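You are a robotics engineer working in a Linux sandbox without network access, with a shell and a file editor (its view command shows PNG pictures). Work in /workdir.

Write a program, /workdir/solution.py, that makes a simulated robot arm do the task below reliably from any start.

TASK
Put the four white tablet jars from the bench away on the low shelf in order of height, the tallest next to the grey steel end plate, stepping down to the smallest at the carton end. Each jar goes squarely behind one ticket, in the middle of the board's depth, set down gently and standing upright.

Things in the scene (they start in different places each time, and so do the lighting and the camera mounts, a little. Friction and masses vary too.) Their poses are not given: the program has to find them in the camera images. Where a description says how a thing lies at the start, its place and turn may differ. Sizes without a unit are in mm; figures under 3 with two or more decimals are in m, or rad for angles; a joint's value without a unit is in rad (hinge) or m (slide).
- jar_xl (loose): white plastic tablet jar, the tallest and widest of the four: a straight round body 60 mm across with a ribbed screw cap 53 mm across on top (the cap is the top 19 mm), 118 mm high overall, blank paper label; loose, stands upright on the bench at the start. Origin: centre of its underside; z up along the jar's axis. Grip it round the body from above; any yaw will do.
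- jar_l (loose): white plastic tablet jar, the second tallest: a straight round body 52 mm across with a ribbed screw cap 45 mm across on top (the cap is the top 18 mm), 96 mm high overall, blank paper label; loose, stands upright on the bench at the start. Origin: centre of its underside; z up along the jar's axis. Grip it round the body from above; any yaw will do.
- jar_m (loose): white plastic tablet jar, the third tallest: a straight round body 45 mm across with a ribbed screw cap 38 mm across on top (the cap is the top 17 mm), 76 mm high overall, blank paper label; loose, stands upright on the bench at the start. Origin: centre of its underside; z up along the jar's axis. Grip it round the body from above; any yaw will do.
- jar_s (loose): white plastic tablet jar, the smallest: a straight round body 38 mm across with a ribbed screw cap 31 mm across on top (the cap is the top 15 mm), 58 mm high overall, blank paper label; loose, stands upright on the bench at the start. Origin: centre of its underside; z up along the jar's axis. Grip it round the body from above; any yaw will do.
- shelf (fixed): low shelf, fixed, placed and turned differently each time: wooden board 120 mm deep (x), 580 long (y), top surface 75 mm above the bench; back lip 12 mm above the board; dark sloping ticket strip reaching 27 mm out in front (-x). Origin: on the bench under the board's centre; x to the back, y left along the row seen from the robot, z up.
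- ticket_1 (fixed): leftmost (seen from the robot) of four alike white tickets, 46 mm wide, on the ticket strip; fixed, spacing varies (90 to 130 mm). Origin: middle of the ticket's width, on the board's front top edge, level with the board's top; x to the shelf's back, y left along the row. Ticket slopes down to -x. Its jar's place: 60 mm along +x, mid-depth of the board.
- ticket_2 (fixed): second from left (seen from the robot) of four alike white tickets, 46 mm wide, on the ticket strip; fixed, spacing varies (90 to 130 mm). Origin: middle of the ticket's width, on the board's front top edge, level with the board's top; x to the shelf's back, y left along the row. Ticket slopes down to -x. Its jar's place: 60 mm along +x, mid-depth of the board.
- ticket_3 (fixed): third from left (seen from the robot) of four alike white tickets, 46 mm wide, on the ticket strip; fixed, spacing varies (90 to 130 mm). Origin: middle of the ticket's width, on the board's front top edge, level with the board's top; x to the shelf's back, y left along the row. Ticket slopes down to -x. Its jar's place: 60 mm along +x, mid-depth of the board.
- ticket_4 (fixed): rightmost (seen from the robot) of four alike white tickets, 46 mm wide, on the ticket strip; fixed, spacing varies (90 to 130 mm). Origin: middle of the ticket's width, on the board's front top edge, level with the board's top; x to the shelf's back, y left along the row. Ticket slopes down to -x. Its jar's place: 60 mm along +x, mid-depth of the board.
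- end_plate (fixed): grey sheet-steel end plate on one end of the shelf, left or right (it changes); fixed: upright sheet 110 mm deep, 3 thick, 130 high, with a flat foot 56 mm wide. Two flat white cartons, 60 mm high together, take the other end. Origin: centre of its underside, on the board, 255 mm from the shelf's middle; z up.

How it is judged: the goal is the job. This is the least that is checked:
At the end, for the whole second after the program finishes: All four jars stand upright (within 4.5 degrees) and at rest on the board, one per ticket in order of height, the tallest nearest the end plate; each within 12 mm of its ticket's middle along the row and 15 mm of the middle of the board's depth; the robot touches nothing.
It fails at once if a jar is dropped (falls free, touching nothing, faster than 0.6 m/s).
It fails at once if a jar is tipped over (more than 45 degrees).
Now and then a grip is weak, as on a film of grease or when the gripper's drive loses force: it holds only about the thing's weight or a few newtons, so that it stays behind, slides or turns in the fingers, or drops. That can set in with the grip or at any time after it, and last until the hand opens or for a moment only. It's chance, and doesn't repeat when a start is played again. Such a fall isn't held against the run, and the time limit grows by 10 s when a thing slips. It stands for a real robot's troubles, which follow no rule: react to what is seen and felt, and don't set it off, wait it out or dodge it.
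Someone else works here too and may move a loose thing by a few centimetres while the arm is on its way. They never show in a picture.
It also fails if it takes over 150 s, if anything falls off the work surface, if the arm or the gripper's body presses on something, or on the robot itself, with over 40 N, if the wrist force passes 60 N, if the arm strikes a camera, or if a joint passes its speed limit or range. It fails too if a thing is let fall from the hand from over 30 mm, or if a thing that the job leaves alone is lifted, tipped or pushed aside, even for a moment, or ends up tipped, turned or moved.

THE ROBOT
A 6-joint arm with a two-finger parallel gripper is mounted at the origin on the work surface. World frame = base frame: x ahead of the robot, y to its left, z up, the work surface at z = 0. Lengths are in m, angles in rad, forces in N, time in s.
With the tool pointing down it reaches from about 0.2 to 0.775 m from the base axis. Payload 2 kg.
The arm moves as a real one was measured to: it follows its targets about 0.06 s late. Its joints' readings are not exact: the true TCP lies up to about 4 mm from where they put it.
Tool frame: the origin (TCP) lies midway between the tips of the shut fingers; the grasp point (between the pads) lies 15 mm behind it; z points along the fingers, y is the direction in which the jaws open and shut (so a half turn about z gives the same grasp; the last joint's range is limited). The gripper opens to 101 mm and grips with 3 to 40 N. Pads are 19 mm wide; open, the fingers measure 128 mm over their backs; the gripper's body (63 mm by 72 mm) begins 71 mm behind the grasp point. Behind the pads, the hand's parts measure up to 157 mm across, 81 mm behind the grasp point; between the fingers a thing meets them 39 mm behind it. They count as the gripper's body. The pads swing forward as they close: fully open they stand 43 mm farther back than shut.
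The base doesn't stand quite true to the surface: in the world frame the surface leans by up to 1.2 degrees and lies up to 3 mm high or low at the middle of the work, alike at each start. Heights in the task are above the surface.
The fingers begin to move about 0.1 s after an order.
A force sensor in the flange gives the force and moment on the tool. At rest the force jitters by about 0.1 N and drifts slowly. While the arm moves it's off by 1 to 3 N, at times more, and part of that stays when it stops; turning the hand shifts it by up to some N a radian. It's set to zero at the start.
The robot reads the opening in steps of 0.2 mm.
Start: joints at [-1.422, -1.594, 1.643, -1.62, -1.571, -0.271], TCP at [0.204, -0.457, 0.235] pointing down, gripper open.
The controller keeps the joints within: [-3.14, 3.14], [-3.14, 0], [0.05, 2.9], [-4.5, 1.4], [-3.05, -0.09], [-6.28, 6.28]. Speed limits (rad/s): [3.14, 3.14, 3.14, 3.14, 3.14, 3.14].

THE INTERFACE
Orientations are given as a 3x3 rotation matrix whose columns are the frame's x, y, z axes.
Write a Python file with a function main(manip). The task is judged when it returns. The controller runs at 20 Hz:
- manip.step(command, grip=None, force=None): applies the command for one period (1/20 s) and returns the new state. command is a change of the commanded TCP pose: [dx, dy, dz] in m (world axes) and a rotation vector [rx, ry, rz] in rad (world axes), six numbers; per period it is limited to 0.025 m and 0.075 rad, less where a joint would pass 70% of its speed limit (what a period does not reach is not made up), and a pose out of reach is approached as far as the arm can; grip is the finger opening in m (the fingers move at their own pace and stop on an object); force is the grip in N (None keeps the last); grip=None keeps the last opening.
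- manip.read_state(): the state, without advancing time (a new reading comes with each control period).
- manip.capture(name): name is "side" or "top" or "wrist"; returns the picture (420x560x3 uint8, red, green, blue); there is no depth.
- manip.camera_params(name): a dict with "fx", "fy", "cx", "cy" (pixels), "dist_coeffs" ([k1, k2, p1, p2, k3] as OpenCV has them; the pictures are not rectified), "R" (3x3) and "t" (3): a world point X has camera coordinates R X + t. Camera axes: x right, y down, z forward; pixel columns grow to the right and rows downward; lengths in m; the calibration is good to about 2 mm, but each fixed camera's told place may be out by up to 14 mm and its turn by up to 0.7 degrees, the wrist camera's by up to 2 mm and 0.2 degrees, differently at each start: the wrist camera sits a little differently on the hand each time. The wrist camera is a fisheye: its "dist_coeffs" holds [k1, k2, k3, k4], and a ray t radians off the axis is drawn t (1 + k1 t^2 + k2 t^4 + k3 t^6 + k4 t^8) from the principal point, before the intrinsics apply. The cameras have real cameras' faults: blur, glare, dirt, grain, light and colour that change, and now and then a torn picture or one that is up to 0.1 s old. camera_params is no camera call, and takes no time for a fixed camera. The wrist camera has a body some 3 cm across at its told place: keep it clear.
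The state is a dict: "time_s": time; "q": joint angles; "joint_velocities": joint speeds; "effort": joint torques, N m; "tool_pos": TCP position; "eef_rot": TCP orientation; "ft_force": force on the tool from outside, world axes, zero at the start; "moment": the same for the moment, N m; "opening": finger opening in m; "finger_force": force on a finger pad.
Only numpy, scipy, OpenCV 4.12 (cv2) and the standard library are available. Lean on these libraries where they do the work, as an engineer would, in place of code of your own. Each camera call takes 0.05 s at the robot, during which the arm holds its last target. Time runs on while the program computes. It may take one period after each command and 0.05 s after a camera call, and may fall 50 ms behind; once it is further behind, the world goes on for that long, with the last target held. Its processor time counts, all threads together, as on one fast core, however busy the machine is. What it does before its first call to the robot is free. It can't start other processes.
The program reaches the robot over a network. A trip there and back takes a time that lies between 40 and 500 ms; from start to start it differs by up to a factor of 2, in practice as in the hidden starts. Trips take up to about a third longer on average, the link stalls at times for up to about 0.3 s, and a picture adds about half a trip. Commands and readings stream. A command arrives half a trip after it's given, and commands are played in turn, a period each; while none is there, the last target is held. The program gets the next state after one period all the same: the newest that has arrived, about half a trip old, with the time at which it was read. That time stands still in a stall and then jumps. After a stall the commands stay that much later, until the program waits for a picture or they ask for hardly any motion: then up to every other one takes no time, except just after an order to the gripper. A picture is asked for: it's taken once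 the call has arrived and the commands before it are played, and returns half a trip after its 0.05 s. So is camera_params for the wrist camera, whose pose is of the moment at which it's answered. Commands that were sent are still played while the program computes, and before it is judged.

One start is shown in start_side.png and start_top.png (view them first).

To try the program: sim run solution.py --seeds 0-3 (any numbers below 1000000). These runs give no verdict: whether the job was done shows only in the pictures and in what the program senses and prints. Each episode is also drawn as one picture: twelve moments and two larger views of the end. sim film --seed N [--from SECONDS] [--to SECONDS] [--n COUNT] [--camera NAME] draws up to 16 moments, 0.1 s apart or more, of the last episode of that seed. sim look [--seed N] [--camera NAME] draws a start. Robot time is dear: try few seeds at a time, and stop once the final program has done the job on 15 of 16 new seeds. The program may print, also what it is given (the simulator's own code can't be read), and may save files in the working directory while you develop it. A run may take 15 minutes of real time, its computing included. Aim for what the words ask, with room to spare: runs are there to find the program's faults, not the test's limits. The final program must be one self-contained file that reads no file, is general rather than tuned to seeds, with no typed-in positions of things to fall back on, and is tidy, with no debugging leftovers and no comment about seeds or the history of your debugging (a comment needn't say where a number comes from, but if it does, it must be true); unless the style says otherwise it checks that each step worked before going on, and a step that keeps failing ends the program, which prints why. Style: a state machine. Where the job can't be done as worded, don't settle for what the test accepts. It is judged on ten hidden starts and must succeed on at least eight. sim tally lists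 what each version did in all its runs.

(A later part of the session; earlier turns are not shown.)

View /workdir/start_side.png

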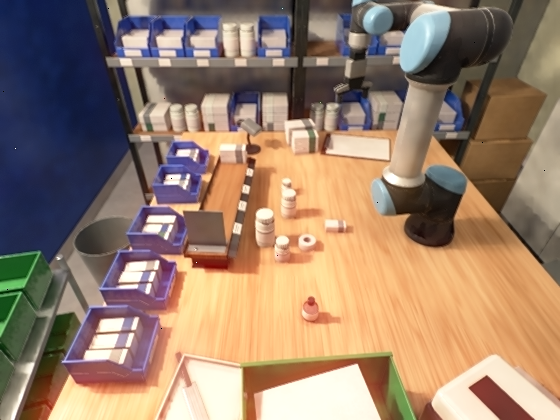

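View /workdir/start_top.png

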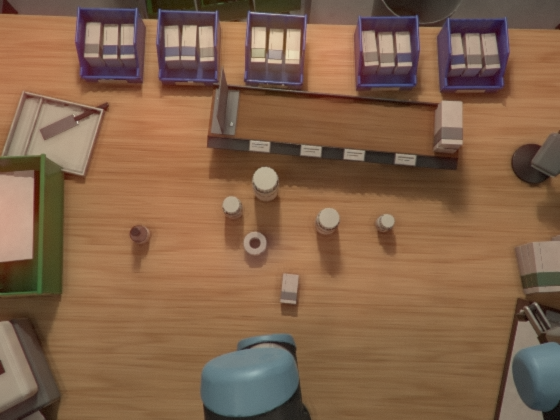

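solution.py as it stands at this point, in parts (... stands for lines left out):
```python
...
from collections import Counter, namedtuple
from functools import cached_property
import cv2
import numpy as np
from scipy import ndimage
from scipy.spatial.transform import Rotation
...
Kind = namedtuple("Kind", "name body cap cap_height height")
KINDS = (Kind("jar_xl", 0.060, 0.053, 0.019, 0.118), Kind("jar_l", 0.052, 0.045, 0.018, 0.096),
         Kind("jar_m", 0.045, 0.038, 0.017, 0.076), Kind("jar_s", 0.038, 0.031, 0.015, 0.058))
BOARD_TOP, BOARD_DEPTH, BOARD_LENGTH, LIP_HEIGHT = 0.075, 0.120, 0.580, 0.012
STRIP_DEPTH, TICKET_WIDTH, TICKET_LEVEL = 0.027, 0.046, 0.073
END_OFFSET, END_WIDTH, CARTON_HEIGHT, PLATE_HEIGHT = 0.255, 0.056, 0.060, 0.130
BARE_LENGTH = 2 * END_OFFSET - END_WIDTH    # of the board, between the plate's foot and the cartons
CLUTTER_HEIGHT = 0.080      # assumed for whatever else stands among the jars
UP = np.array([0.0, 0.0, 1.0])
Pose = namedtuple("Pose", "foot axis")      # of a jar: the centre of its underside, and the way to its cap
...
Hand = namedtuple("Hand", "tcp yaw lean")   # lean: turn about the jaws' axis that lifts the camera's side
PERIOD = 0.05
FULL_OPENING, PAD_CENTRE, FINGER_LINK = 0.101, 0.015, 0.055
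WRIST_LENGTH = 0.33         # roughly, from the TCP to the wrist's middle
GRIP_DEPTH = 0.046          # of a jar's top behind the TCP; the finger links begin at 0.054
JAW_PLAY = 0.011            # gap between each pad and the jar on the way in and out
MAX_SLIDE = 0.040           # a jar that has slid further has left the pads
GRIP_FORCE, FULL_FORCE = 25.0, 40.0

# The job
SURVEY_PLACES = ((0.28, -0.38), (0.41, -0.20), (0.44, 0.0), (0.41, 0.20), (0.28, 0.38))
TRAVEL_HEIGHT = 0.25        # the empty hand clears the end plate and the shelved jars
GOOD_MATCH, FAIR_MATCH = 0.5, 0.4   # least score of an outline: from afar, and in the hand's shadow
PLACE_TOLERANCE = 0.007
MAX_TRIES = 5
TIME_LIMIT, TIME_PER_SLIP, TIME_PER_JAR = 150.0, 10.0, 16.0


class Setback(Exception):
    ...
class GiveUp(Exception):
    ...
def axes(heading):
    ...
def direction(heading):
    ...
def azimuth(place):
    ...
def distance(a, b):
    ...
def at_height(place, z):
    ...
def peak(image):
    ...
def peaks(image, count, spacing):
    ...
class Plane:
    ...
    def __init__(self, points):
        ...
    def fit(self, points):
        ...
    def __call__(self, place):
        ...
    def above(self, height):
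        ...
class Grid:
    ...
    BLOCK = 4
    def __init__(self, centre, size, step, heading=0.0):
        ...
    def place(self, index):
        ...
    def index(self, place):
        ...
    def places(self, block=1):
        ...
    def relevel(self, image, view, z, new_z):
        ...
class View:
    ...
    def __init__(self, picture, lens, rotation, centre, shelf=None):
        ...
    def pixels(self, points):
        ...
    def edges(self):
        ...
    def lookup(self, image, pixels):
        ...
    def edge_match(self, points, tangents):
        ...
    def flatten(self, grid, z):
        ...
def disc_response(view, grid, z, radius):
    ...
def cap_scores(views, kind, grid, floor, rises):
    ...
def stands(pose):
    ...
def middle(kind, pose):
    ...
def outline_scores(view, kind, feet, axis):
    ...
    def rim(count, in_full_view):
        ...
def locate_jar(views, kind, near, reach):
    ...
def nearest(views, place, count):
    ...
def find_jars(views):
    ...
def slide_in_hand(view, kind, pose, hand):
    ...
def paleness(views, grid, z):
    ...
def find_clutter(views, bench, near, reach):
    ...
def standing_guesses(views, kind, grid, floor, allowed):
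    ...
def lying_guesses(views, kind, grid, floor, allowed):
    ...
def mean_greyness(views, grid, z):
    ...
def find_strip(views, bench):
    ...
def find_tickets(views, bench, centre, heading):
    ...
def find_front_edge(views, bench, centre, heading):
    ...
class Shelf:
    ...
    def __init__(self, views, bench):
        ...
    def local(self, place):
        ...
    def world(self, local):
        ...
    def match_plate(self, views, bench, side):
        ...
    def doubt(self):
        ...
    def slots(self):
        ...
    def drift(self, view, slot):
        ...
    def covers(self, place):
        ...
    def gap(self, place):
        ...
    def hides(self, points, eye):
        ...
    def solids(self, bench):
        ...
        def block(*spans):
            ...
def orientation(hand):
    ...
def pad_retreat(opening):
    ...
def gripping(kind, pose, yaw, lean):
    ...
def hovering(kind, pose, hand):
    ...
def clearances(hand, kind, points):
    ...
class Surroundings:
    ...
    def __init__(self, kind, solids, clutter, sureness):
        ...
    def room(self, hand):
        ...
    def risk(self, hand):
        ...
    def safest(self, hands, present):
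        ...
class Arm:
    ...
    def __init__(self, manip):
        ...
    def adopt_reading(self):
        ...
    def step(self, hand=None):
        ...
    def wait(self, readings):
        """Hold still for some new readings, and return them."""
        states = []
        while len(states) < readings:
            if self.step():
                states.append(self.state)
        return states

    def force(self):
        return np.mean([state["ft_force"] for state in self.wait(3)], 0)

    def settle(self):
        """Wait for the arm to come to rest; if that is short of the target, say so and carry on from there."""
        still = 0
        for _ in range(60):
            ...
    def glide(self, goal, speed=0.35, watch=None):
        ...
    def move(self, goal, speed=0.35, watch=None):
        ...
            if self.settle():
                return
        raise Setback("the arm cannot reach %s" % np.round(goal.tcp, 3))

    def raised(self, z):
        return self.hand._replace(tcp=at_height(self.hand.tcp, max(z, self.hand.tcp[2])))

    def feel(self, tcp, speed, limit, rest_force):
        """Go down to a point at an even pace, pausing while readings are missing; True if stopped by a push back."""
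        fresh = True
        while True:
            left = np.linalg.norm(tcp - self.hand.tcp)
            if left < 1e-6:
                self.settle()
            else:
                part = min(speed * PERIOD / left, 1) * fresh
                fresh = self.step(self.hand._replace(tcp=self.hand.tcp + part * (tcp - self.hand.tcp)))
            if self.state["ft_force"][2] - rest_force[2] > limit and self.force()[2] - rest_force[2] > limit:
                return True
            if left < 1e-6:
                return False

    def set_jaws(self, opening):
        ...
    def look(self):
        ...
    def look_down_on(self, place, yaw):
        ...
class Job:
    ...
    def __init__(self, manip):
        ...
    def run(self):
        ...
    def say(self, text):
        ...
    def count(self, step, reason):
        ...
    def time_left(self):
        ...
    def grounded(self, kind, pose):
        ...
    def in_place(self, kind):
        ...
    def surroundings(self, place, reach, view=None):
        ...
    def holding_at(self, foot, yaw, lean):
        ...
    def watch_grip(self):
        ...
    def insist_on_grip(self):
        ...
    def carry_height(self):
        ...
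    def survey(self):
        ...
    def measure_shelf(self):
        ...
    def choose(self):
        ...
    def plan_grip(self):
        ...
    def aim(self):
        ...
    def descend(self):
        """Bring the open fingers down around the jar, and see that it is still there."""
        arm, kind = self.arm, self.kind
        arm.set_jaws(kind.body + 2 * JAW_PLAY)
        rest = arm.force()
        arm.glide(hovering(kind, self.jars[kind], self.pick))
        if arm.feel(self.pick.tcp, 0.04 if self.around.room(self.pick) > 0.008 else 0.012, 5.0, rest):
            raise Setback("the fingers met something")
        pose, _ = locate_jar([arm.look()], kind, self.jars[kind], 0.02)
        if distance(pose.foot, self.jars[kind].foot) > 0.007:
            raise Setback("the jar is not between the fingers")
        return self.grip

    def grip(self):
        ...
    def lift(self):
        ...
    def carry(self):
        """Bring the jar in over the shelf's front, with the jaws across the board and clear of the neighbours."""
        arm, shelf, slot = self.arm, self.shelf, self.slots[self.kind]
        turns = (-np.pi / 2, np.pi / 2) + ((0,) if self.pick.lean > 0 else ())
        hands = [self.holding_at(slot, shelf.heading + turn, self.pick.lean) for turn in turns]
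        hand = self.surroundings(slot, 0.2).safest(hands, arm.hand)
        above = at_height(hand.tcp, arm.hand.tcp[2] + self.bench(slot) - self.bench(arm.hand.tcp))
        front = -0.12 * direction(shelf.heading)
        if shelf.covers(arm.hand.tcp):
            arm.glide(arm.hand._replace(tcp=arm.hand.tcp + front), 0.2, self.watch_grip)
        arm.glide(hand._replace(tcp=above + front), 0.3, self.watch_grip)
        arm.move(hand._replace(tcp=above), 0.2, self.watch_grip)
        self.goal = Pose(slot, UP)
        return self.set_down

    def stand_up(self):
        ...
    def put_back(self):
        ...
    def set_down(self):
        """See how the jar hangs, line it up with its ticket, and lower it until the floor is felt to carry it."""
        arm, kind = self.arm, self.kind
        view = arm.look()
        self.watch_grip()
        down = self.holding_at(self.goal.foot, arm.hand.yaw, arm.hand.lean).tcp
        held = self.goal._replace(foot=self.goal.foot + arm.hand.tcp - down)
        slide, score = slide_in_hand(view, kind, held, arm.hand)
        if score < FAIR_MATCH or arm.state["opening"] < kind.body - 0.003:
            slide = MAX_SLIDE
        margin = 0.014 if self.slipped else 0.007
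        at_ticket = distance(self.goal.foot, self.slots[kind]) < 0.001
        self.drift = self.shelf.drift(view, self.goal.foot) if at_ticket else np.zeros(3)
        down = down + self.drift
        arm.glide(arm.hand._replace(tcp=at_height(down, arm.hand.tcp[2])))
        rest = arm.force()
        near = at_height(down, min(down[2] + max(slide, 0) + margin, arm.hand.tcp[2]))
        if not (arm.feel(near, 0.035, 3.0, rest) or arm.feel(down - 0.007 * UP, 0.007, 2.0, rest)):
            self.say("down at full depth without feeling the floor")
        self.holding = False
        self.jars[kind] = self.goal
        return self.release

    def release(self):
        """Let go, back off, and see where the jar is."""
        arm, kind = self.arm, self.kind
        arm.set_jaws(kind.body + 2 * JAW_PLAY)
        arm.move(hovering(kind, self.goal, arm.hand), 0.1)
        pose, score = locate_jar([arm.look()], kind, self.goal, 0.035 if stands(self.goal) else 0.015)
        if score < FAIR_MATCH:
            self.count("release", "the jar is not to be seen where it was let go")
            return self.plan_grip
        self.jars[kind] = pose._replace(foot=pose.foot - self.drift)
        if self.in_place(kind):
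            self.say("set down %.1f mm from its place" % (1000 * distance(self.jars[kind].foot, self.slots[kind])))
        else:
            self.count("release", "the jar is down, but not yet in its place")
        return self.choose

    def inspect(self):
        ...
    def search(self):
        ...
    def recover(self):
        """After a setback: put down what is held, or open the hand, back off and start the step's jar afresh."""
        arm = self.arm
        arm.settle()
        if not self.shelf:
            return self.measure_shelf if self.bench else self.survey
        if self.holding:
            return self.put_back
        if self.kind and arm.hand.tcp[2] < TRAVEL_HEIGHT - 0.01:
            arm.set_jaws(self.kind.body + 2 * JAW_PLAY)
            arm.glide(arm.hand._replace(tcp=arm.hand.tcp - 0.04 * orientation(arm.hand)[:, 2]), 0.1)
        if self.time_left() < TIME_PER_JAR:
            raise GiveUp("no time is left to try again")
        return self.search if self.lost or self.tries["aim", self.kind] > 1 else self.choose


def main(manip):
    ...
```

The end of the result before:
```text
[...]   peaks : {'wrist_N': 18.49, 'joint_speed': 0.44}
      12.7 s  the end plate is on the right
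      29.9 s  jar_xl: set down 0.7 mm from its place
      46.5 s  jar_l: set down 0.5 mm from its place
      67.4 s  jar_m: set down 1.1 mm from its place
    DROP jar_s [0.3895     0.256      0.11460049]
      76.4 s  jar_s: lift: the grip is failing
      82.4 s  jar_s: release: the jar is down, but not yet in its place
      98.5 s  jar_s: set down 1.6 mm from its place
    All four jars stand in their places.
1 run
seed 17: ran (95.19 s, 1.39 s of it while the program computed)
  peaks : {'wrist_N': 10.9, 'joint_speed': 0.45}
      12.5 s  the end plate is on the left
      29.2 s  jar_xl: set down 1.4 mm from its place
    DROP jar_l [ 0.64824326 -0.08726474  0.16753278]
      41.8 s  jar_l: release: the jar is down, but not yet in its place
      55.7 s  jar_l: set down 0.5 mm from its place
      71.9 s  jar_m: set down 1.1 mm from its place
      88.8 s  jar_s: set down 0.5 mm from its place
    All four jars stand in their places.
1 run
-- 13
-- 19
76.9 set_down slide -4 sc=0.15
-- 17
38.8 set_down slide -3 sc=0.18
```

```bash
cd /workdir; python3 - <<'E'
s=open('solution.py').read()
def cut(s,a,b,new):
    i=s.index(a); j=s.index(b,i) if b else len(s); return s[:i]+new+s[j:]
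def rep(a,b):
    global s
    assert s.count(a)==1,(a,s.count(a)); s=s.replace(a,b)
s=cut(s,"        front = -0.12 *","        arm.move(hand._replace(tcp=above), 0.2",'''        outward = -direction(shelf.heading)
        inside = shelf.local(arm.hand.tcp)[0] + LANE
        if inside > 0.005:
            arm.glide(arm.hand._replace(tcp=arm.hand.tcp + inside * outward), 0.2, self.watch_grip)
        arm.glide(hand._replace(tcp=above + (BOARD_DEPTH / 2 + LANE) * outward), 0.3, self.watch_grip)
''')
rep("GOOD_MATCH, FAIR_MATCH =","LANE = 0.08                 # jars are carried along the row at least this far in front of the board\nGOOD_MATCH, FAIR_MATCH =")
s=cut(s,"        rest = arm.force()\n        near =","            self.say(\"down at full",'''        near = at_height(down, min(down[2] + max(slide, 0) + margin, arm.hand.tcp[2]))
        if arm.feel(near, 0.035, 3.0):              # too early to be trusted: back off and feel again
            arm.move(arm.hand._replace(tcp=arm.state["tool_pos"] + 0.004 * UP))
        if not arm.feel(down - 0.007 * UP, 0.007, 2.5):
''')
rep('''    def feel(self, tcp, speed, limit, rest_force):''','''    def feel(self, tcp, speed, limit):''')
rep('''        fresh = True
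        while True:''','''        limit += self.upward_force()
        fresh = True
        while True:''')
rep('''if self.state["ft_force"][2] - rest_force[2] > limit and self.force()[2] - rest_force[2] > limit:''','''if self.state["ft_force"][2] > limit and self.upward_force() > limit:''')
rep('''    def force(self):
        return np.mean([state["ft_force"] for state in self.wait(3)], 0)''','''    def upward_force(self):
        return np.mean([state["ft_force"][2] for state in self.wait(3)])''')
rep('''        rest = arm.force()
        arm.glide(hovering(kind, self.jars[kind], self.pick))
''','''        arm.glide(hovering(kind, self.jars[kind], self.pick))
''')
rep("else 0.012, 5.0, rest)","else 0.012, 5.0)")
rep('''        pose, _ = locate_jar([arm.look()], kind, self.jars[kind], 0.02)
        if distance(pose.foot, self.jars[kind].foot) > 0.007:''','''        pose, score = locate_jar([arm.look()], kind, self.jars[kind], 0.03)
        if score > FAIR_MATCH and distance(pose.foot, self.jars[kind].foot) > 0.007:''')
rep("and see that it is still there.","and see that it has not been moved meanwhile.")
rep("back off and start the step's jar afresh.","back off and start on the jar afresh.")
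rep('''self.count("release", "the jar is down, but not yet in its place")''','''self.count("release", "the jar is down, but not yet in its place")''')
rep('''            self.say("down at full depth without feeling the floor")''','''            self.say("lowered past the floor's height without feeling it; the jar must be sliding in the fingers")''')
open('solution.py','w').write(s)
E
grep -E '^\s*(def|class) ' solution.py | sed 's/(.*//' | sort | uniq -d; awk 'length>120{print FILENAME": "FNR}' solution.py; wc -l solution.py; sed -n '130,/^class Job/p' solution.py
```

```text
    def __init__
1075 solution.py

    def places(self, block=1):
        rows, cols = (np.arange(0, n, block) + (block - 1) / 2 for n in self.shape)
        return self.place(np.stack(np.meshgrid(rows, cols, indexing="ij"), -1))

    def relevel(self, image, view, z, new_z):
        """Turn a raster that `view` gave for height z into the one for height new_z."""
        scale = (view.centre[2] - new_z) / (view.centre[2] - z)
        row, col = self.index(view.centre) * (1 - scale)
        return cv2.warpAffine(image, np.array([[scale, 0, col], [0, scale, row]]), self.shape[::-1])


class View:
    """One wrist-camera picture, in log colours, the pose it was taken from, and the shelf if that is known."""

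    def __init__(self, picture, lens, rotation, centre, shelf=None):
        self.lens, self.rotation, self.centre, self.shelf = lens, rotation, centre, shelf
        dark_level = 0.08 * np.median(picture[120:240, 160:400, 0]) + 2
        self.log = np.log(picture.astype(np.float32) + np.float32(dark_level))

    def pixels(self, points):
        c = (points - self.centre) @ self.rotation
        radius = np.hypot(c[..., 0], c[..., 1]) + 1e-9
        t = np.arctan2(radius, c[..., 2])
        scale = t * np.polyval(np.r_[self.lens["dist_coeffs"][3::-1], 1], t * t) / radius
        return np.stack([self.lens["fx"] * scale * c[..., 0] + self.lens["cx"],
                         self.lens["fy"] * scale * c[..., 1] + self.lens["cy"]], -1).astype(np.float32)

    @cached_property
    def edges(self):
        """Edges of brightness or colour: cosine and sine of twice the normal's angle, times a strength below 1."""
        red, green, blue = cv2.split(cv2.GaussianBlur(self.log, (0, 0), 1.0))
        xx = yy = xy = 0
        for channel in (green, 2.5 * (blue - red)):
            gx, gy = (cv2.Sobel(channel, cv2.CV_32F, *d, scale=1 / 8) for d in ((1, 0), (0, 1)))
            xx, yy, xy = xx + gx * gx, yy + gy * gy, xy + gx * gy
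        return np.dstack([xx - yy, 2 * xy]) / (xx + yy + 0.04 ** 2)[..., None]

    def lookup(self, image, pixels):
        """Values at pixels, and whether each shows the scene, not the hand's body or the lens's rim."""
        u, v = pixels[..., 0], pixels[..., 1]
        seen = (v > 1) & (v < 330) & (np.hypot(u - self.lens["cx"], v - self.lens["cy"]) < 265)
        seen &= ~((v > 283) & (u > 150) & (u < 440))
        return cv2.remap(image, pixels, None, cv2.INTER_LINEAR, borderMode=cv2.BORDER_REPLICATE), seen

    def edge_match(self, points, tangents):
        """How well the picture's edges run along the tangents at the points (1 at best), and which are seen."""
        pixels = self.pixels(points)
        run = self.pixels(points + 0.001 * tangents) - pixels
        normal = 2 * np.arctan2(run[..., 0], -run[..., 1])
        edges, seen = self.lookup(self.edges, pixels)
        return (edges[..., 0] * np.cos(normal) + edges[..., 1] * np.sin(normal)) * seen, seen

    def flatten(self, grid, z):
        """The picture as it falls on the plane of height z (a number, or a function of the place)."""
        xy = grid.places(Grid.BLOCK)
        points = np.dstack([xy, z(xy) if callable(z) else np.full(xy.shape[:2], z)])
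        return self.lookup(self.log, cv2.resize(self.pixels(points), grid.shape[::-1]))


# -------------------------------------------------------------------------------------------- jars

def disc_response(view, grid, z, radius):
    """How much each cell looks like the centre of a plain white disc at height z (0 to 1), and if it is seen."""
    colour, seen = view.flatten(grid, z)
    blue = cv2.GaussianBlur(colour[..., 2], (0, 0), 0.001 / grid.step)
    gx, gy = (cv2.Sobel(blue, cv2.CV_32F, *d, scale=0.001 / 8 / grid.step) for d in ((1, 0), (0, 1)))
    slope = cv2.magnitude(gx, gy)
    weight = seen / np.sqrt(slope * slope + np.float32(0.02 ** 2))
    n = int((radius + 0.003) / grid.step)
    y, x = np.mgrid[-n:n + 1, -n:n + 1] * grid.step
    r = np.hypot(x, y) + 1e-9
    rim = np.exp(-0.5 * ((r - radius) / 0.0012) ** 2)
    rim /= rim.sum()
    core = (r < radius - 0.005) / np.sum(r < radius - 0.005)
    outline = -cv2.filter2D(gx * weight, -1, rim * x / r) - cv2.filter2D(gy * weight, -1, rim * y / r)
    pattern = cv2.filter2D(slope * weight, -1, core)
    return np.maximum(outline - 0.3 * pattern, 0) * seen, seen.astype(np.float32)


def cap_scores(views, kind, grid, floor, rises):
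    """How well the views agree on a cap of this kind, per error in the floor's height and per cell."""
    z = floor + kind.height
    places = grid.places()
    layers = []
    for view in views:
        response, seen = disc_response(view, grid, z, kind.cap / 2 - 0.0005)
        steepness = 1 / (1 + (distance(places, view.centre) / (view.centre[2] - z)) ** 2)
        layers.append(np.dstack([response, seen]) * steepness.astype(np.float32)[..., None])
    sums = np.array([sum(grid.relevel(layer, view, z, z + rise) for view, layer in zip(views, layers))
                     for rise in rises])
    return sums[..., 0] / np.maximum(sums[..., 1], 1.3)


def stands(pose):
    return pose.axis[2] > 0.9


def middle(kind, pose):
    return pose.foot + pose.axis * kind.height / 2


def outline_scores(view, kind, feet, axis):
    """How well the picture's edges follow the outline of a jar with this axis and each of the feet (1 at best)."""
    frame = Rotation.align_vectors([axis], [UP])[0].as_matrix()
    x, y, z = ((view.centre - feet) @ frame).T[..., None]
    span = np.hypot(x, y)
    graze = np.arccos(np.minimum(kind.body / 2 / (span + 1e-9), 1))
    shoulder = kind.height - kind.cap_height

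    def rim(count, in_full_view):
        return np.linspace(-1, 1, count + 2)[1:-1] * np.where(in_full_view, np.pi, 0.9 * graze)

    upright = axis[2] > 0.9
    sides = np.repeat([-1, 1], 6) * graze
    parts = [(rim(36 if upright else 10, z > kind.height), kind.cap / 2, kind.height, False),
             (sides, kind.body / 2, np.tile(np.linspace(0.1, 0.85, 6), 2) * shoulder, True),
             (rim(8, z < 0), kind.body / 2, 0.001, False)]
    if not upright:
        parts.append((sides, kind.cap / 2, shoulder + np.tile(np.linspace(0.3, 0.9, 6), 2) * kind.cap_height, True))
    angle, radius, height, straight = np.concatenate([np.broadcast_arrays(*part) for part in parts], -1)
    c, s = np.cos(angle + np.arctan2(y, x)), np.sin(angle + np.arctan2(y, x))
    points = np.stack([radius * c, radius * s, height], -1)
    tangents = np.where(straight[..., None], UP, np.stack([-s, c, np.zeros_like(c)], -1))
    points = feet[:, None] + points @ frame.T
    match, _ = view.edge_match(points, tangents @ frame.T)
    outer = (height >= kind.height) | (span > kind.body)        # seen end on, the cap hides the rest
    shown = outer & ~view.shelf.hides(points, view.centre) if view.shelf else outer
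    return (match * shown).sum(1) / np.maximum(shown.sum(1), 0.7 * outer.sum(1))


def locate_jar(views, kind, near, reach):
    """The pose of the jar that is within `reach` of the pose `near` and at its height, and the match's score."""
    pose = near
    for radius, step, swing in ((reach, 0.002, 0.1), (0.003, 0.0005, 0.033)):
        centre = middle(kind, pose)
        places = Grid(centre, (2 * radius,) * 2, step).places().reshape(-1, 2)
        places = places[distance(places, centre) <= radius]
        matches = []
        for axis in [UP] if stands(pose) else [direction(azimuth(pose.axis) + k * swing) for k in (-1, 0, 1)]:
            feet = np.c_[places, np.full(len(places), centre[2])] - axis * kind.height / 2
            scores = np.mean([outline_scores(view, kind, feet, axis) for view in views], 0)
            best = np.argmax(scores - distance(places, centre))     # of two that look alike, the nearer
            matches.append((Pose(feet[best], axis), float(scores[best])))
        pose, score = max(matches, key=lambda match: match[1])
    return pose, score


def nearest(views, place, count):
    return sorted(views, key=lambda view: distance(view.centre, place))[:count]


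def find_jars(views):
    """Foot and score of each jar on the bench, whose height is not yet known.

    Discs at the right height propose places, the outline judges them, and the clearest match claims its place first.
    """
    grid = Grid((0.39, 0), (0.54, 1.16), 0.002)
    shifts = np.stack(np.meshgrid(*[np.arange(-0.003, 0.0031, 0.001)] * 3), -1).reshape(-1, 3)
    rises = np.arange(-0.015, 0.016, 0.003)
    matches = []
    for kind in KINDS:
        discs = cap_scores(views, kind, grid, 0, rises)
        for row, col in peaks(discs.max(0), 6, 15):
            feet = at_height(grid.place((row, col)), rises[discs[:, row, col].argmax()]) + shifts
            scores = np.mean([outline_scores(view, kind, feet, UP) for view in nearest(views, feet[0], 3)], 0)
            matches.append((scores.max(), kind, feet[scores.argmax()]))
    found = {}
    for score, kind, foot in sorted(matches, key=lambda match: -match[0]):
        if kind not in found and all(distance(foot, taken) > 0.04 for taken, _ in found.values()):
            found[kind] = foot, score
    return found


def slide_in_hand(view, kind, pose, hand):
    """How far the held jar hangs below the pose it should have, and the match's score."""
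    slide, aside = (a.ravel() for a in np.meshgrid(np.arange(-0.004, MAX_SLIDE, 0.001),
                                                   np.arange(-0.003, 0.0031, 0.001)))
    feet = pose.foot - slide[:, None] * UP + aside[:, None] * direction(hand.yaw + np.pi / 2)
    scores = outline_scores(view, kind, feet, pose.axis)
    return slide[scores.argmax()], scores.max()


def paleness(views, grid, z):
    """How much paler than the wood around it each cell is, in the view that shows it least so."""
    excess = []
    for view in views:
        colour, seen = view.flatten(grid, z)
        tint = cv2.GaussianBlur(colour[..., 2] - colour[..., 1], (0, 0), 1)
        wood = cv2.resize(ndimage.percentile_filter(tint[::8, ::8], 35, 11), grid.shape[::-1])
        excess.append(np.where(seen, tint - wood, np.inf))
    return np.nan_to_num(np.min(excess, 0), posinf=0)


def find_clutter(views, bench, near, reach):
    """Places around `near` at which no view shows the bench's wood, and how sure each is (0 to 1)."""
    grid = Grid(near, (2 * reach,) * 2, 0.002)
    excess = paleness(views, grid, bench.above(0.015))
    things = ndimage.binary_opening(excess > 0.03, iterations=2)
    return grid.places()[things], np.minimum(excess[things] / 0.1, 1) ** 3


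def standing_guesses(views, kind, grid, floor, allowed):
    """The likeliest poses of a jar that stands on the plane `floor` in one of the allowed cells."""
    scores = cap_scores(views, kind, grid, floor(grid.centre), (-0.005, 0, 0.005)).max(0) * allowed
    return [Pose(at_height(place, floor(place)), UP) for place in grid.place(peaks(scores, 4, 15))]


def lying_guesses(views, kind, grid, floor, allowed):
    """The likeliest poses of a jar that lies there: pale patches of its size, taken either way round."""
    pale = np.tanh(paleness(views, grid, floor(grid.centre) + kind.body / 2) / 0.08)
    n = int(kind.height / grid.step)
    offsets = np.stack(np.mgrid[-n:n + 1, -n:n + 1], -1) * grid.step
    headings = np.radians(np.arange(0, 180, 10))
    scores = []
    for heading in headings:
        beyond = np.max(np.abs(offsets @ axes(heading).T) - (kind.height / 2, kind.body / 2), -1)
        inside, around = beyond < 0, (beyond > 0.002) & (beyond < 0.014)
        scores.append(cv2.filter2D(pale, -1, inside / inside.sum() - around / around.sum()) * allowed)
    guesses = []
    for cell in peaks(np.max(scores, 0), 3, 15):
        place, axis = grid.place(cell), direction(headings[np.argmax(scores, 0)[tuple(cell)]])
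        centre = at_height(place, floor(place) + kind.body / 2)
        guesses += [Pose(centre - way * kind.height / 2, way) for way in (axis, -axis)]
    return guesses


# ------------------------------------------------------------------------------------------- shelf

def mean_greyness(views, grid, z):
    """Blue over red, averaged over the views: high for white, grey and black things, low for wood."""
    flats = [view.flatten(grid, z) for view in views]
    count = sum(seen.astype(np.float32) for _, seen in flats)
    grey = sum((c[..., 2] - c[..., 0]) * seen for c, seen in flats) / np.maximum(count, 1)
    return np.where(count > 0, grey, np.median(grey[count > 0]))


def find_strip(views, bench):
    """Centre and heading of the ticket strip: a long grey band with wood before and behind it."""
    size = (0.42, 1.2)
    grid = Grid((0.57, 0), size, 0.003)
    grey = mean_greyness(views, grid, bench.above(TICKET_LEVEL))
    depth, length = round(STRIP_DEPTH / grid.step), round(BARE_LENGTH / grid.step) | 1
    corners = np.float32([[0, 0], [0, 100], [100, 0]])
    matches = []
    for heading in np.radians(np.arange(-30, 31)):
        turned = Grid(grid.centre, size, grid.step, heading)
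        turn = cv2.getAffineTransform(np.float32(grid.index(turned.place(corners[:, ::-1]))[:, ::-1]), corners)
        band = cv2.blur(cv2.warpAffine(grey, turn, grid.shape[::-1], borderValue=float(np.median(grey))), (1, depth))
        contrast = band - np.max([np.roll(band, k * depth, 0) for k in (1, -1, -2)], 0)
        contrast[:depth] = contrast[-3 * depth:] = 0
        score = cv2.blur(np.tanh(contrast / 0.3), (length, 1), borderType=cv2.BORDER_CONSTANT)
        matches.append((score.max(), turned.place(peak(score)), heading))
    return max(matches, key=lambda match: match[0])[1:]


def find_tickets(views, bench, centre, heading):
    """Middles of the four tickets' faces from right to left, and the weakest one's score."""
    grid = Grid(centre, (0.012, BOARD_LENGTH), 0.001, heading)
    half = round(TICKET_WIDTH / 2 / grid.step)
    rises = np.arange(-0.010, 0.0101, 0.001)
    scores = np.zeros((len(rises), grid.shape[1]))
    for row, rise in zip(scores, rises):
        for view in views:
            colour, seen = view.flatten(grid, bench.above(TICKET_LEVEL + rise))
            edge = np.tanh(ndimage.gaussian_filter1d(colour.mean((0, 2)), 2, order=1) / 0.1) * seen.all(0)
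            row += (np.roll(edge, half) - np.roll(edge, -half)) / 2 / len(views)
    tickets = {}
    for _ in range(4):
        level, col = peak(scores)
        weakest = scores.max()
        place = grid.place((grid.middle[0], col))
        tickets[col] = np.r_[place, bench(place) + TICKET_LEVEL + rises[level]]
        scores[:, max(col - 3 * half, 0):col + 3 * half] = -1
    return np.array([tickets[col] for col in sorted(tickets)]), weakest


def find_front_edge(views, bench, centre, heading):
    """Middle and heading of the line where the grey strip ends and the board's wood begins."""
    grid = Grid(centre, (0.07, 0.42), 0.001, heading)
    fall = -ndimage.gaussian_filter(mean_greyness(views, grid, bench.above(BOARD_TOP)), (1.5, 8), order=(1, 0))
    cols = np.arange(10, grid.shape[1], 20)
    points = grid.place(np.c_[fall[:, cols].argmax(0), cols])
< truncated 27 characters >loat32(points * 1000), cv2.DIST_HUBER, 0, 0.01, 0.001).ravel().astype(float)
    along, point = line[:2] * np.sign(line[1]), line[2:] / 1000
    return point + along * ((centre - point) @ along), np.arctan2(-along[0], along[1])


class Shelf:
    """The shelf as the views show it.  Its frame starts at the middle of the board's front edge."""

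    def __init__(self, views, bench):
        centre, heading = find_strip(views, bench)
        self.tickets, self.ticket_score = find_tickets(views, bench, centre, heading)
        self.origin, self.heading = find_front_edge(views, bench, self.tickets[:, :2].mean(0), heading)
        self.axes = axes(self.heading)
        (other_score, _, _), (score, along, self.plate_side) = sorted(self.match_plate(views, bench, side)
                                                                      for side in (-1, 1))
        self.plate_lead = score - other_score
        self.origin = self.world((0, along))

    def local(self, place):
        return (np.asarray(place)[..., :2] - self.origin) @ self.axes.T

    def world(self, local):
        return self.origin + np.asarray(local) @ self.axes

    def match_plate(self, views, bench, side):
        """How well the outline of the plate's upper half fits at one end, the shift it needs, and that end."""
        top = BOARD_TOP + PLATE_HEIGHT
        depth = BOARD_DEPTH / 2 + 0.055 * np.r_[np.linspace(-0.9, 0.9, 16), np.repeat([-1, 1], 6)]
        height = np.r_[np.full(16, top), np.tile(np.linspace(top - 0.05, top - 0.005, 6), 2)]
        tangents = np.repeat([direction(self.heading), UP], [16, 12], 0)
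        shifts = np.stack(np.meshgrid(np.arange(-0.003, 0.0031, 0.0015), np.arange(-0.03, 0.0301, 0.0015),
                                      np.arange(-0.004, 0.0041, 0.002)), -1).reshape(-1, 1, 3)
        places = self.world(np.c_[depth, np.full(len(depth), side * END_OFFSET)] + shifts[..., :2])
        points = np.dstack([places, bench(places) + height + shifts[..., 2]])
        match, seen = np.sum([view.edge_match(points, tangents) for view in views], (0, 3))
        scores = match / np.maximum(seen, len(depth))
        return scores.max(), shifts[scores.argmax(), 0, 1], side

    def doubt(self):
        """What is wrong with the measurement, or None."""
        depth, along = self.local(self.tickets).T
        gaps = np.diff(along)
        if self.ticket_score < 0.25 or gaps.min() < 0.084 or gaps.max() > 0.136:
            return "the four tickets are not clear"
        if np.abs(depth + STRIP_DEPTH / 2).max() > 0.007:
            return "the board's edge is not clear"
        if self.plate_lead < 0.2:
            return "the end plate is not clear"
        return None

    def slots(self):
        """Each jar's place on the board."""
        from_plate = self.local(self.tickets)[::-self.plate_side, 1]
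        return {kind: self.world((BOARD_DEPTH / 2, y)) for kind, y in zip(KINDS, from_plate)}

    def drift(self, view, slot):
        """How far from its surveyed place a close view shows the ticket in front of a slot; zero if unclear."""
        depth = np.r_[np.tile(np.linspace(-0.021, -0.006, 6), 2), np.zeros(12)]
        along = np.r_[np.repeat([-1, 1], 6) * TICKET_WIDTH / 2, np.linspace(-0.05, 0.05, 12)] + self.local(slot)[1]
        height = slot[2] + np.where(depth < 0, TICKET_LEVEL - BOARD_TOP, 0)
        tangents = np.repeat([direction(self.heading), direction(self.heading + np.pi / 2)], 12, 0)
        shifts = Grid((0, 0), (0.02, 0.02), 0.0005).places().reshape(-1, 2)
        places = self.world(np.c_[depth, along]) + shifts[:, None]
        match, _ = view.edge_match(np.dstack([places, np.broadcast_to(height, places.shape[:2])]), tangents)
        scores = match.mean(1)
        return at_height(shifts[scores.argmax()], 0) * (scores.max() > GOOD_MATCH)

    def covers(self, place):
        depth, along = np.moveaxis(self.local(place), -1, 0)
        return (depth > 0) & (depth < BOARD_DEPTH) & (np.abs(along) < BOARD_LENGTH / 2)

    def gap(self, place):
        """Level distance of a place from the shelf, its strip included."""
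        beyond = np.abs(self.local(place) - ((BOARD_DEPTH - STRIP_DEPTH) / 2, 0))
        return np.linalg.norm(np.maximum(beyond - ((BOARD_DEPTH + STRIP_DEPTH) / 2, BOARD_LENGTH / 2), 0), axis=-1)

    def hides(self, points, eye):
        """Which points the board or the strip hides from an eye above."""
        below = self.tickets[:, 2].mean() - 0.006 - points[..., 2]
        crossing = points + (eye - points) * (below / (eye[2] - points[..., 2]))[..., None]
        return (below > 0.005) & (self.gap(crossing) < 0.001)

    def solids(self, bench):
        """Points on the parts that the hand must miss."""
        def block(*spans):
            return np.stack(np.meshgrid(*(np.linspace(a, b, int(abs(b - a) / 0.007) + 2) for a, b in spans)),
                            -1).reshape(-1, 3)

        row, across, plate = (-BOARD_LENGTH / 2, BOARD_LENGTH / 2), (0, BOARD_DEPTH), self.plate_side * END_OFFSET
        points = np.vstack([block((-STRIP_DEPTH, BOARD_DEPTH), row, (BOARD_TOP - 0.010, BOARD_TOP)),
                            block((BOARD_DEPTH - 0.004, BOARD_DEPTH), row, (BOARD_TOP, BOARD_TOP + LIP_HEIGHT)),
                            block(across, (plate - 0.003, plate + 0.003), (BOARD_TOP, BOARD_TOP + PLATE_HEIGHT)),
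                            block(across, (-plate - END_WIDTH / 2, -plate + END_WIDTH / 2),
                                  (BOARD_TOP, BOARD_TOP + CARTON_HEIGHT))])
        places = self.world(points[:, :2])
        return np.c_[places, bench(places) + points[:, 2]]


# -------------------------------------------------------------------------------------------- hand

def orientation(hand):
    """The tool's axes in the world."""
    return Rotation.from_euler("ZXY", (hand.yaw, np.pi, hand.lean)).as_matrix()


def pad_retreat(opening):
    """How far behind their shut place the pads stand: the fingers swing on parallel links."""
    shut = 0.058            # sine of the links' angle, which makes the full retreat 43 mm
    return FINGER_LINK * (np.sqrt(1 - shut ** 2) - np.sqrt(1 - (shut + opening / 2 / FINGER_LINK) ** 2))


def gripping(kind, pose, yaw, lean):
    """The hand with its pads on the jar's body, just under the cap."""
    hand = Hand(None, yaw, lean)
    pad = PAD_CENTRE + pad_retreat(kind.body)
    if stands(pose):
        between_pads = pose.foot + UP * (kind.height - GRIP_DEPTH + pad)
    else:
        between_pads = (pose.foot + pose.axis * (kind.height - kind.cap_height - 0.010)
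                        + UP * max(0.024 - kind.body / 2, 0))
    return hand._replace(tcp=between_pads + pad * orientation(hand)[:, 2])


def hovering(kind, pose, hand):
    """The hand drawn back along its fingers until their opened tips are just above the jar."""
    top = pose.foot[2] + (kind.height if stands(pose) else kind.body / 2)
    rise = top + 0.010 * (1 + abs(np.sin(hand.lean))) - hand.tcp[2]
    stroke = rise / np.cos(hand.lean) - pad_retreat(kind.body + 2 * JAW_PLAY)
    return hand._replace(tcp=hand.tcp - stroke * orientation(hand)[:, 2])


def clearances(hand, kind, points):
    """Distance of each point from the hand, opened for a jar, and from the way it comes in; negative inside."""
    x, y, z = ((points - hand.tcp) @ orientation(hand)).T
    jaw, tips = kind.body / 2 + JAW_PLAY, pad_retreat(kind.body)
    # middle and half width along x, half width along y, start behind the TCP
    boxes = ((0, 0.010, jaw + 0.014, tips),                 # fingers
             (0, 0.016, jaw + 0.030, tips + 0.040),         # links
             (0, 0.036, 0.040, 0.086),                      # body
             (0.060, 0.055, 0.035, 0.150))                  # camera
    gaps = np.array([(np.abs(x - mid) - half_x, np.abs(y) - half_y, z + start) for mid, half_x, half_y, start in boxes])
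    return np.min(np.linalg.norm(np.maximum(gaps, 0), axis=1) + np.minimum(gaps.max(1), 0), 0)


class Surroundings:
    """What the hand must miss near a jar: solids of known shape, and clutter seen only as patches."""

    def __init__(self, kind, solids, clutter, sureness):
        self.kind, self.solids, self.clutter, self.sureness = kind, solids, clutter, sureness

    def room(self, hand):
        return clearances(hand, self.kind, self.solids).min(initial=0.1)

    def risk(self, hand):
        """Near 0 with ample room, above 1 when tight, infinite for a collision or a wrist out of reach."""
        room = self.room(hand)
        wrist = hand.tcp - WRIST_LENGTH * orientation(hand)[:, 2]
        if room < 0.002 or (hand.lean and not 0.24 < np.hypot(*wrist[:2]) < 0.78):
            return np.inf
        gaps = np.min([clearances(hand, self.kind, self.clutter + UP * z)
                       for z in np.linspace(0, CLUTTER_HEIGHT, 5 if hand.lean else 2)], 0)
        return 30 * np.exp(-room / 0.004) + self.sureness @ np.exp(-np.maximum(gaps, 0) / 0.004)

    def safest(self, hands, present):
        """Of the hand poses, the one with least risk and, other things equal, least turn."""
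        costs = [self.risk(h) + 0.05 * abs(h.yaw - present.yaw) + 2 * abs(h.lean) for h in hands]
        if np.isinf(min(costs)):
            raise Setback("there is no room for the hand")
        return hands[np.argmin(costs)]


class Arm:
    """Smooth moves, guarded moves, the gripper and the wrist camera."""

    def __init__(self, manip):
        self.manip = manip
        self.lens = manip.camera_params("wrist")
        self.state = manip.read_state()
        self.hand = Hand(None, 0.0, 0.0)            # the commanded pose
        self.adopt_reading()
        self.camera_turn = self.rotation.T @ self.lens["R"].T
        self.camera_offset = self.rotation.T @ (-self.lens["R"].T @ self.lens["t"] - self.hand.tcp)
        self.jaws, self.squeeze = FULL_OPENING, GRIP_FORCE
        self.shelf = None                           # once known, pictures allow for what it hides

    def adopt_reading(self):
        self.rotation = self.state["eef_rot"].copy()
        yaw = np.unwrap([self.hand.yaw, azimuth(self.rotation[:, 1]) + np.pi / 2])[1]
        self.hand = Hand(self.state["tool_pos"].copy(), yaw, np.arcsin(self.rotation[2, 0]))

    def step(self, hand=None):
        """Command a pose for one period, or hold the last; says whether a new reading came."""
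        hand = hand or self.hand
        rotation, before = orientation(hand), self.state["time_s"]
        command = np.r_[hand.tcp - self.hand.tcp, Rotation.from_matrix(rotation @ self.rotation.T).as_rotvec()]
        self.state = self.manip.step(command, self.jaws, self.squeeze)
        self.hand, self.rotation = hand, rotation
        return self.state["time_s"] > before

    def wait(self, readings):
        """Hold still for some new readings, and return them."""
        states = []
        while len(states) < readings:
            if self.step():
                states.append(self.state)
        return states

    def upward_force(self):
        return np.mean([state["ft_force"][2] for state in self.wait(3)])

    def settle(self):
        """Wait for the arm to come to rest; if that is short of the target, say so and carry on from there."""
        still = 0
        for _ in range(60):
            self.wait(1)
            still = still + 1 if np.abs(self.state["joint_velocities"]).max() < 0.02 else 0
            turn = Rotation.from_matrix(self.state["eef_rot"] @ self.rotation.T).magnitude()
            if still and np.linalg.norm(self.state["tool_pos"] - self.hand.tcp) < 0.0008 and turn < 0.004:
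                return True
            if still > 25:
                break
        self.adopt_reading()
        return False

    def glide(self, goal, speed=0.35, watch=None):
        """Send a straight move with a soft start and stop; `watch` is called after each period."""
        start = self.hand
        length = np.linalg.norm(goal.tcp - start.tcp)
        turn = np.hypot(goal.yaw - start.yaw, 1.5 * (goal.lean - start.lean))
        duration = max(np.pi / 2 * max(length / speed, turn / 1.25), np.sqrt(4 * length), 2 * PERIOD)
        for part in (1 - np.cos(np.linspace(0, np.pi, int(np.ceil(duration / PERIOD)) + 1)[1:])) / 2:
            self.step(Hand(*(a + part * (b - a) for a, b in zip(start, goal))))
            if watch:
                watch()

    def move(self, goal, speed=0.35, watch=None):
        """Go to a pose and come to rest there."""
        for _ in range(3):
            self.glide(goal, speed, watch)
            if self.settle():
                return
        raise Setback("the arm cannot reach %s" % np.round(goal.tcp, 3))

    def raised(self, z):
        return self.hand._replace(tcp=at_height(self.hand.tcp, max(z, self.hand.tcp[2])))

    def feel(self, tcp, speed, limit):
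        """Go down to a point at an even pace, pausing while readings are missing; True if stopped by a push back."""
        limit += self.upward_force()
        fresh = True
        while True:
            left = np.linalg.norm(tcp - self.hand.tcp)
            if left < 1e-6:
                self.settle()
            else:
                part = min(speed * PERIOD / left, 1) * fresh
                fresh = self.step(self.hand._replace(tcp=self.hand.tcp + part * (tcp - self.hand.tcp)))
            if self.state["ft_force"][2] > limit and self.upward_force() > limit:
                return True
            if left < 1e-6:
                return False

    def set_jaws(self, opening):
        """Order an opening and wait until the fingers have reached it or are stopped by something."""
        self.jaws = opening
        for _ in range(25):
            first, last = self.wait(2)
            stopped = abs(last["opening"] - first["opening"]) < 0.0003 and last["finger_force"] > 0.3
            if abs(last["opening"] - opening) < 0.001 or (stopped and opening < last["opening"]):
                return
        raise Setback("the fingers do not move")

    def look(self):
        """A picture from where the arm rests."""
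        self.wait(2)
        picture = self.manip.capture("wrist")
        self.state = self.manip.read_state()
        position, rotation = self.state["tool_pos"], self.state["eef_rot"]
        return View(picture, self.lens, rotation @ self.camera_turn, position + rotation @ self.camera_offset,
                    self.shelf)

    def look_down_on(self, place, yaw):
        """A picture from travel height, with the camera above the place or as near as the arm can bring it."""
        hand = Hand(None, yaw, 0.0)
        tcp = place[:2] - (orientation(hand) @ self.camera_offset)[:2]
        tcp *= np.clip(np.hypot(*tcp), 0.27, 0.70) / np.hypot(*tcp)
        self.glide(self.raised(TRAVEL_HEIGHT))
        self.move(hand._replace(tcp=at_height(tcp, TRAVEL_HEIGHT)), 0.4)
        return self.look()


# --------------------------------------------------------------------------------------------- job

class Job:
```

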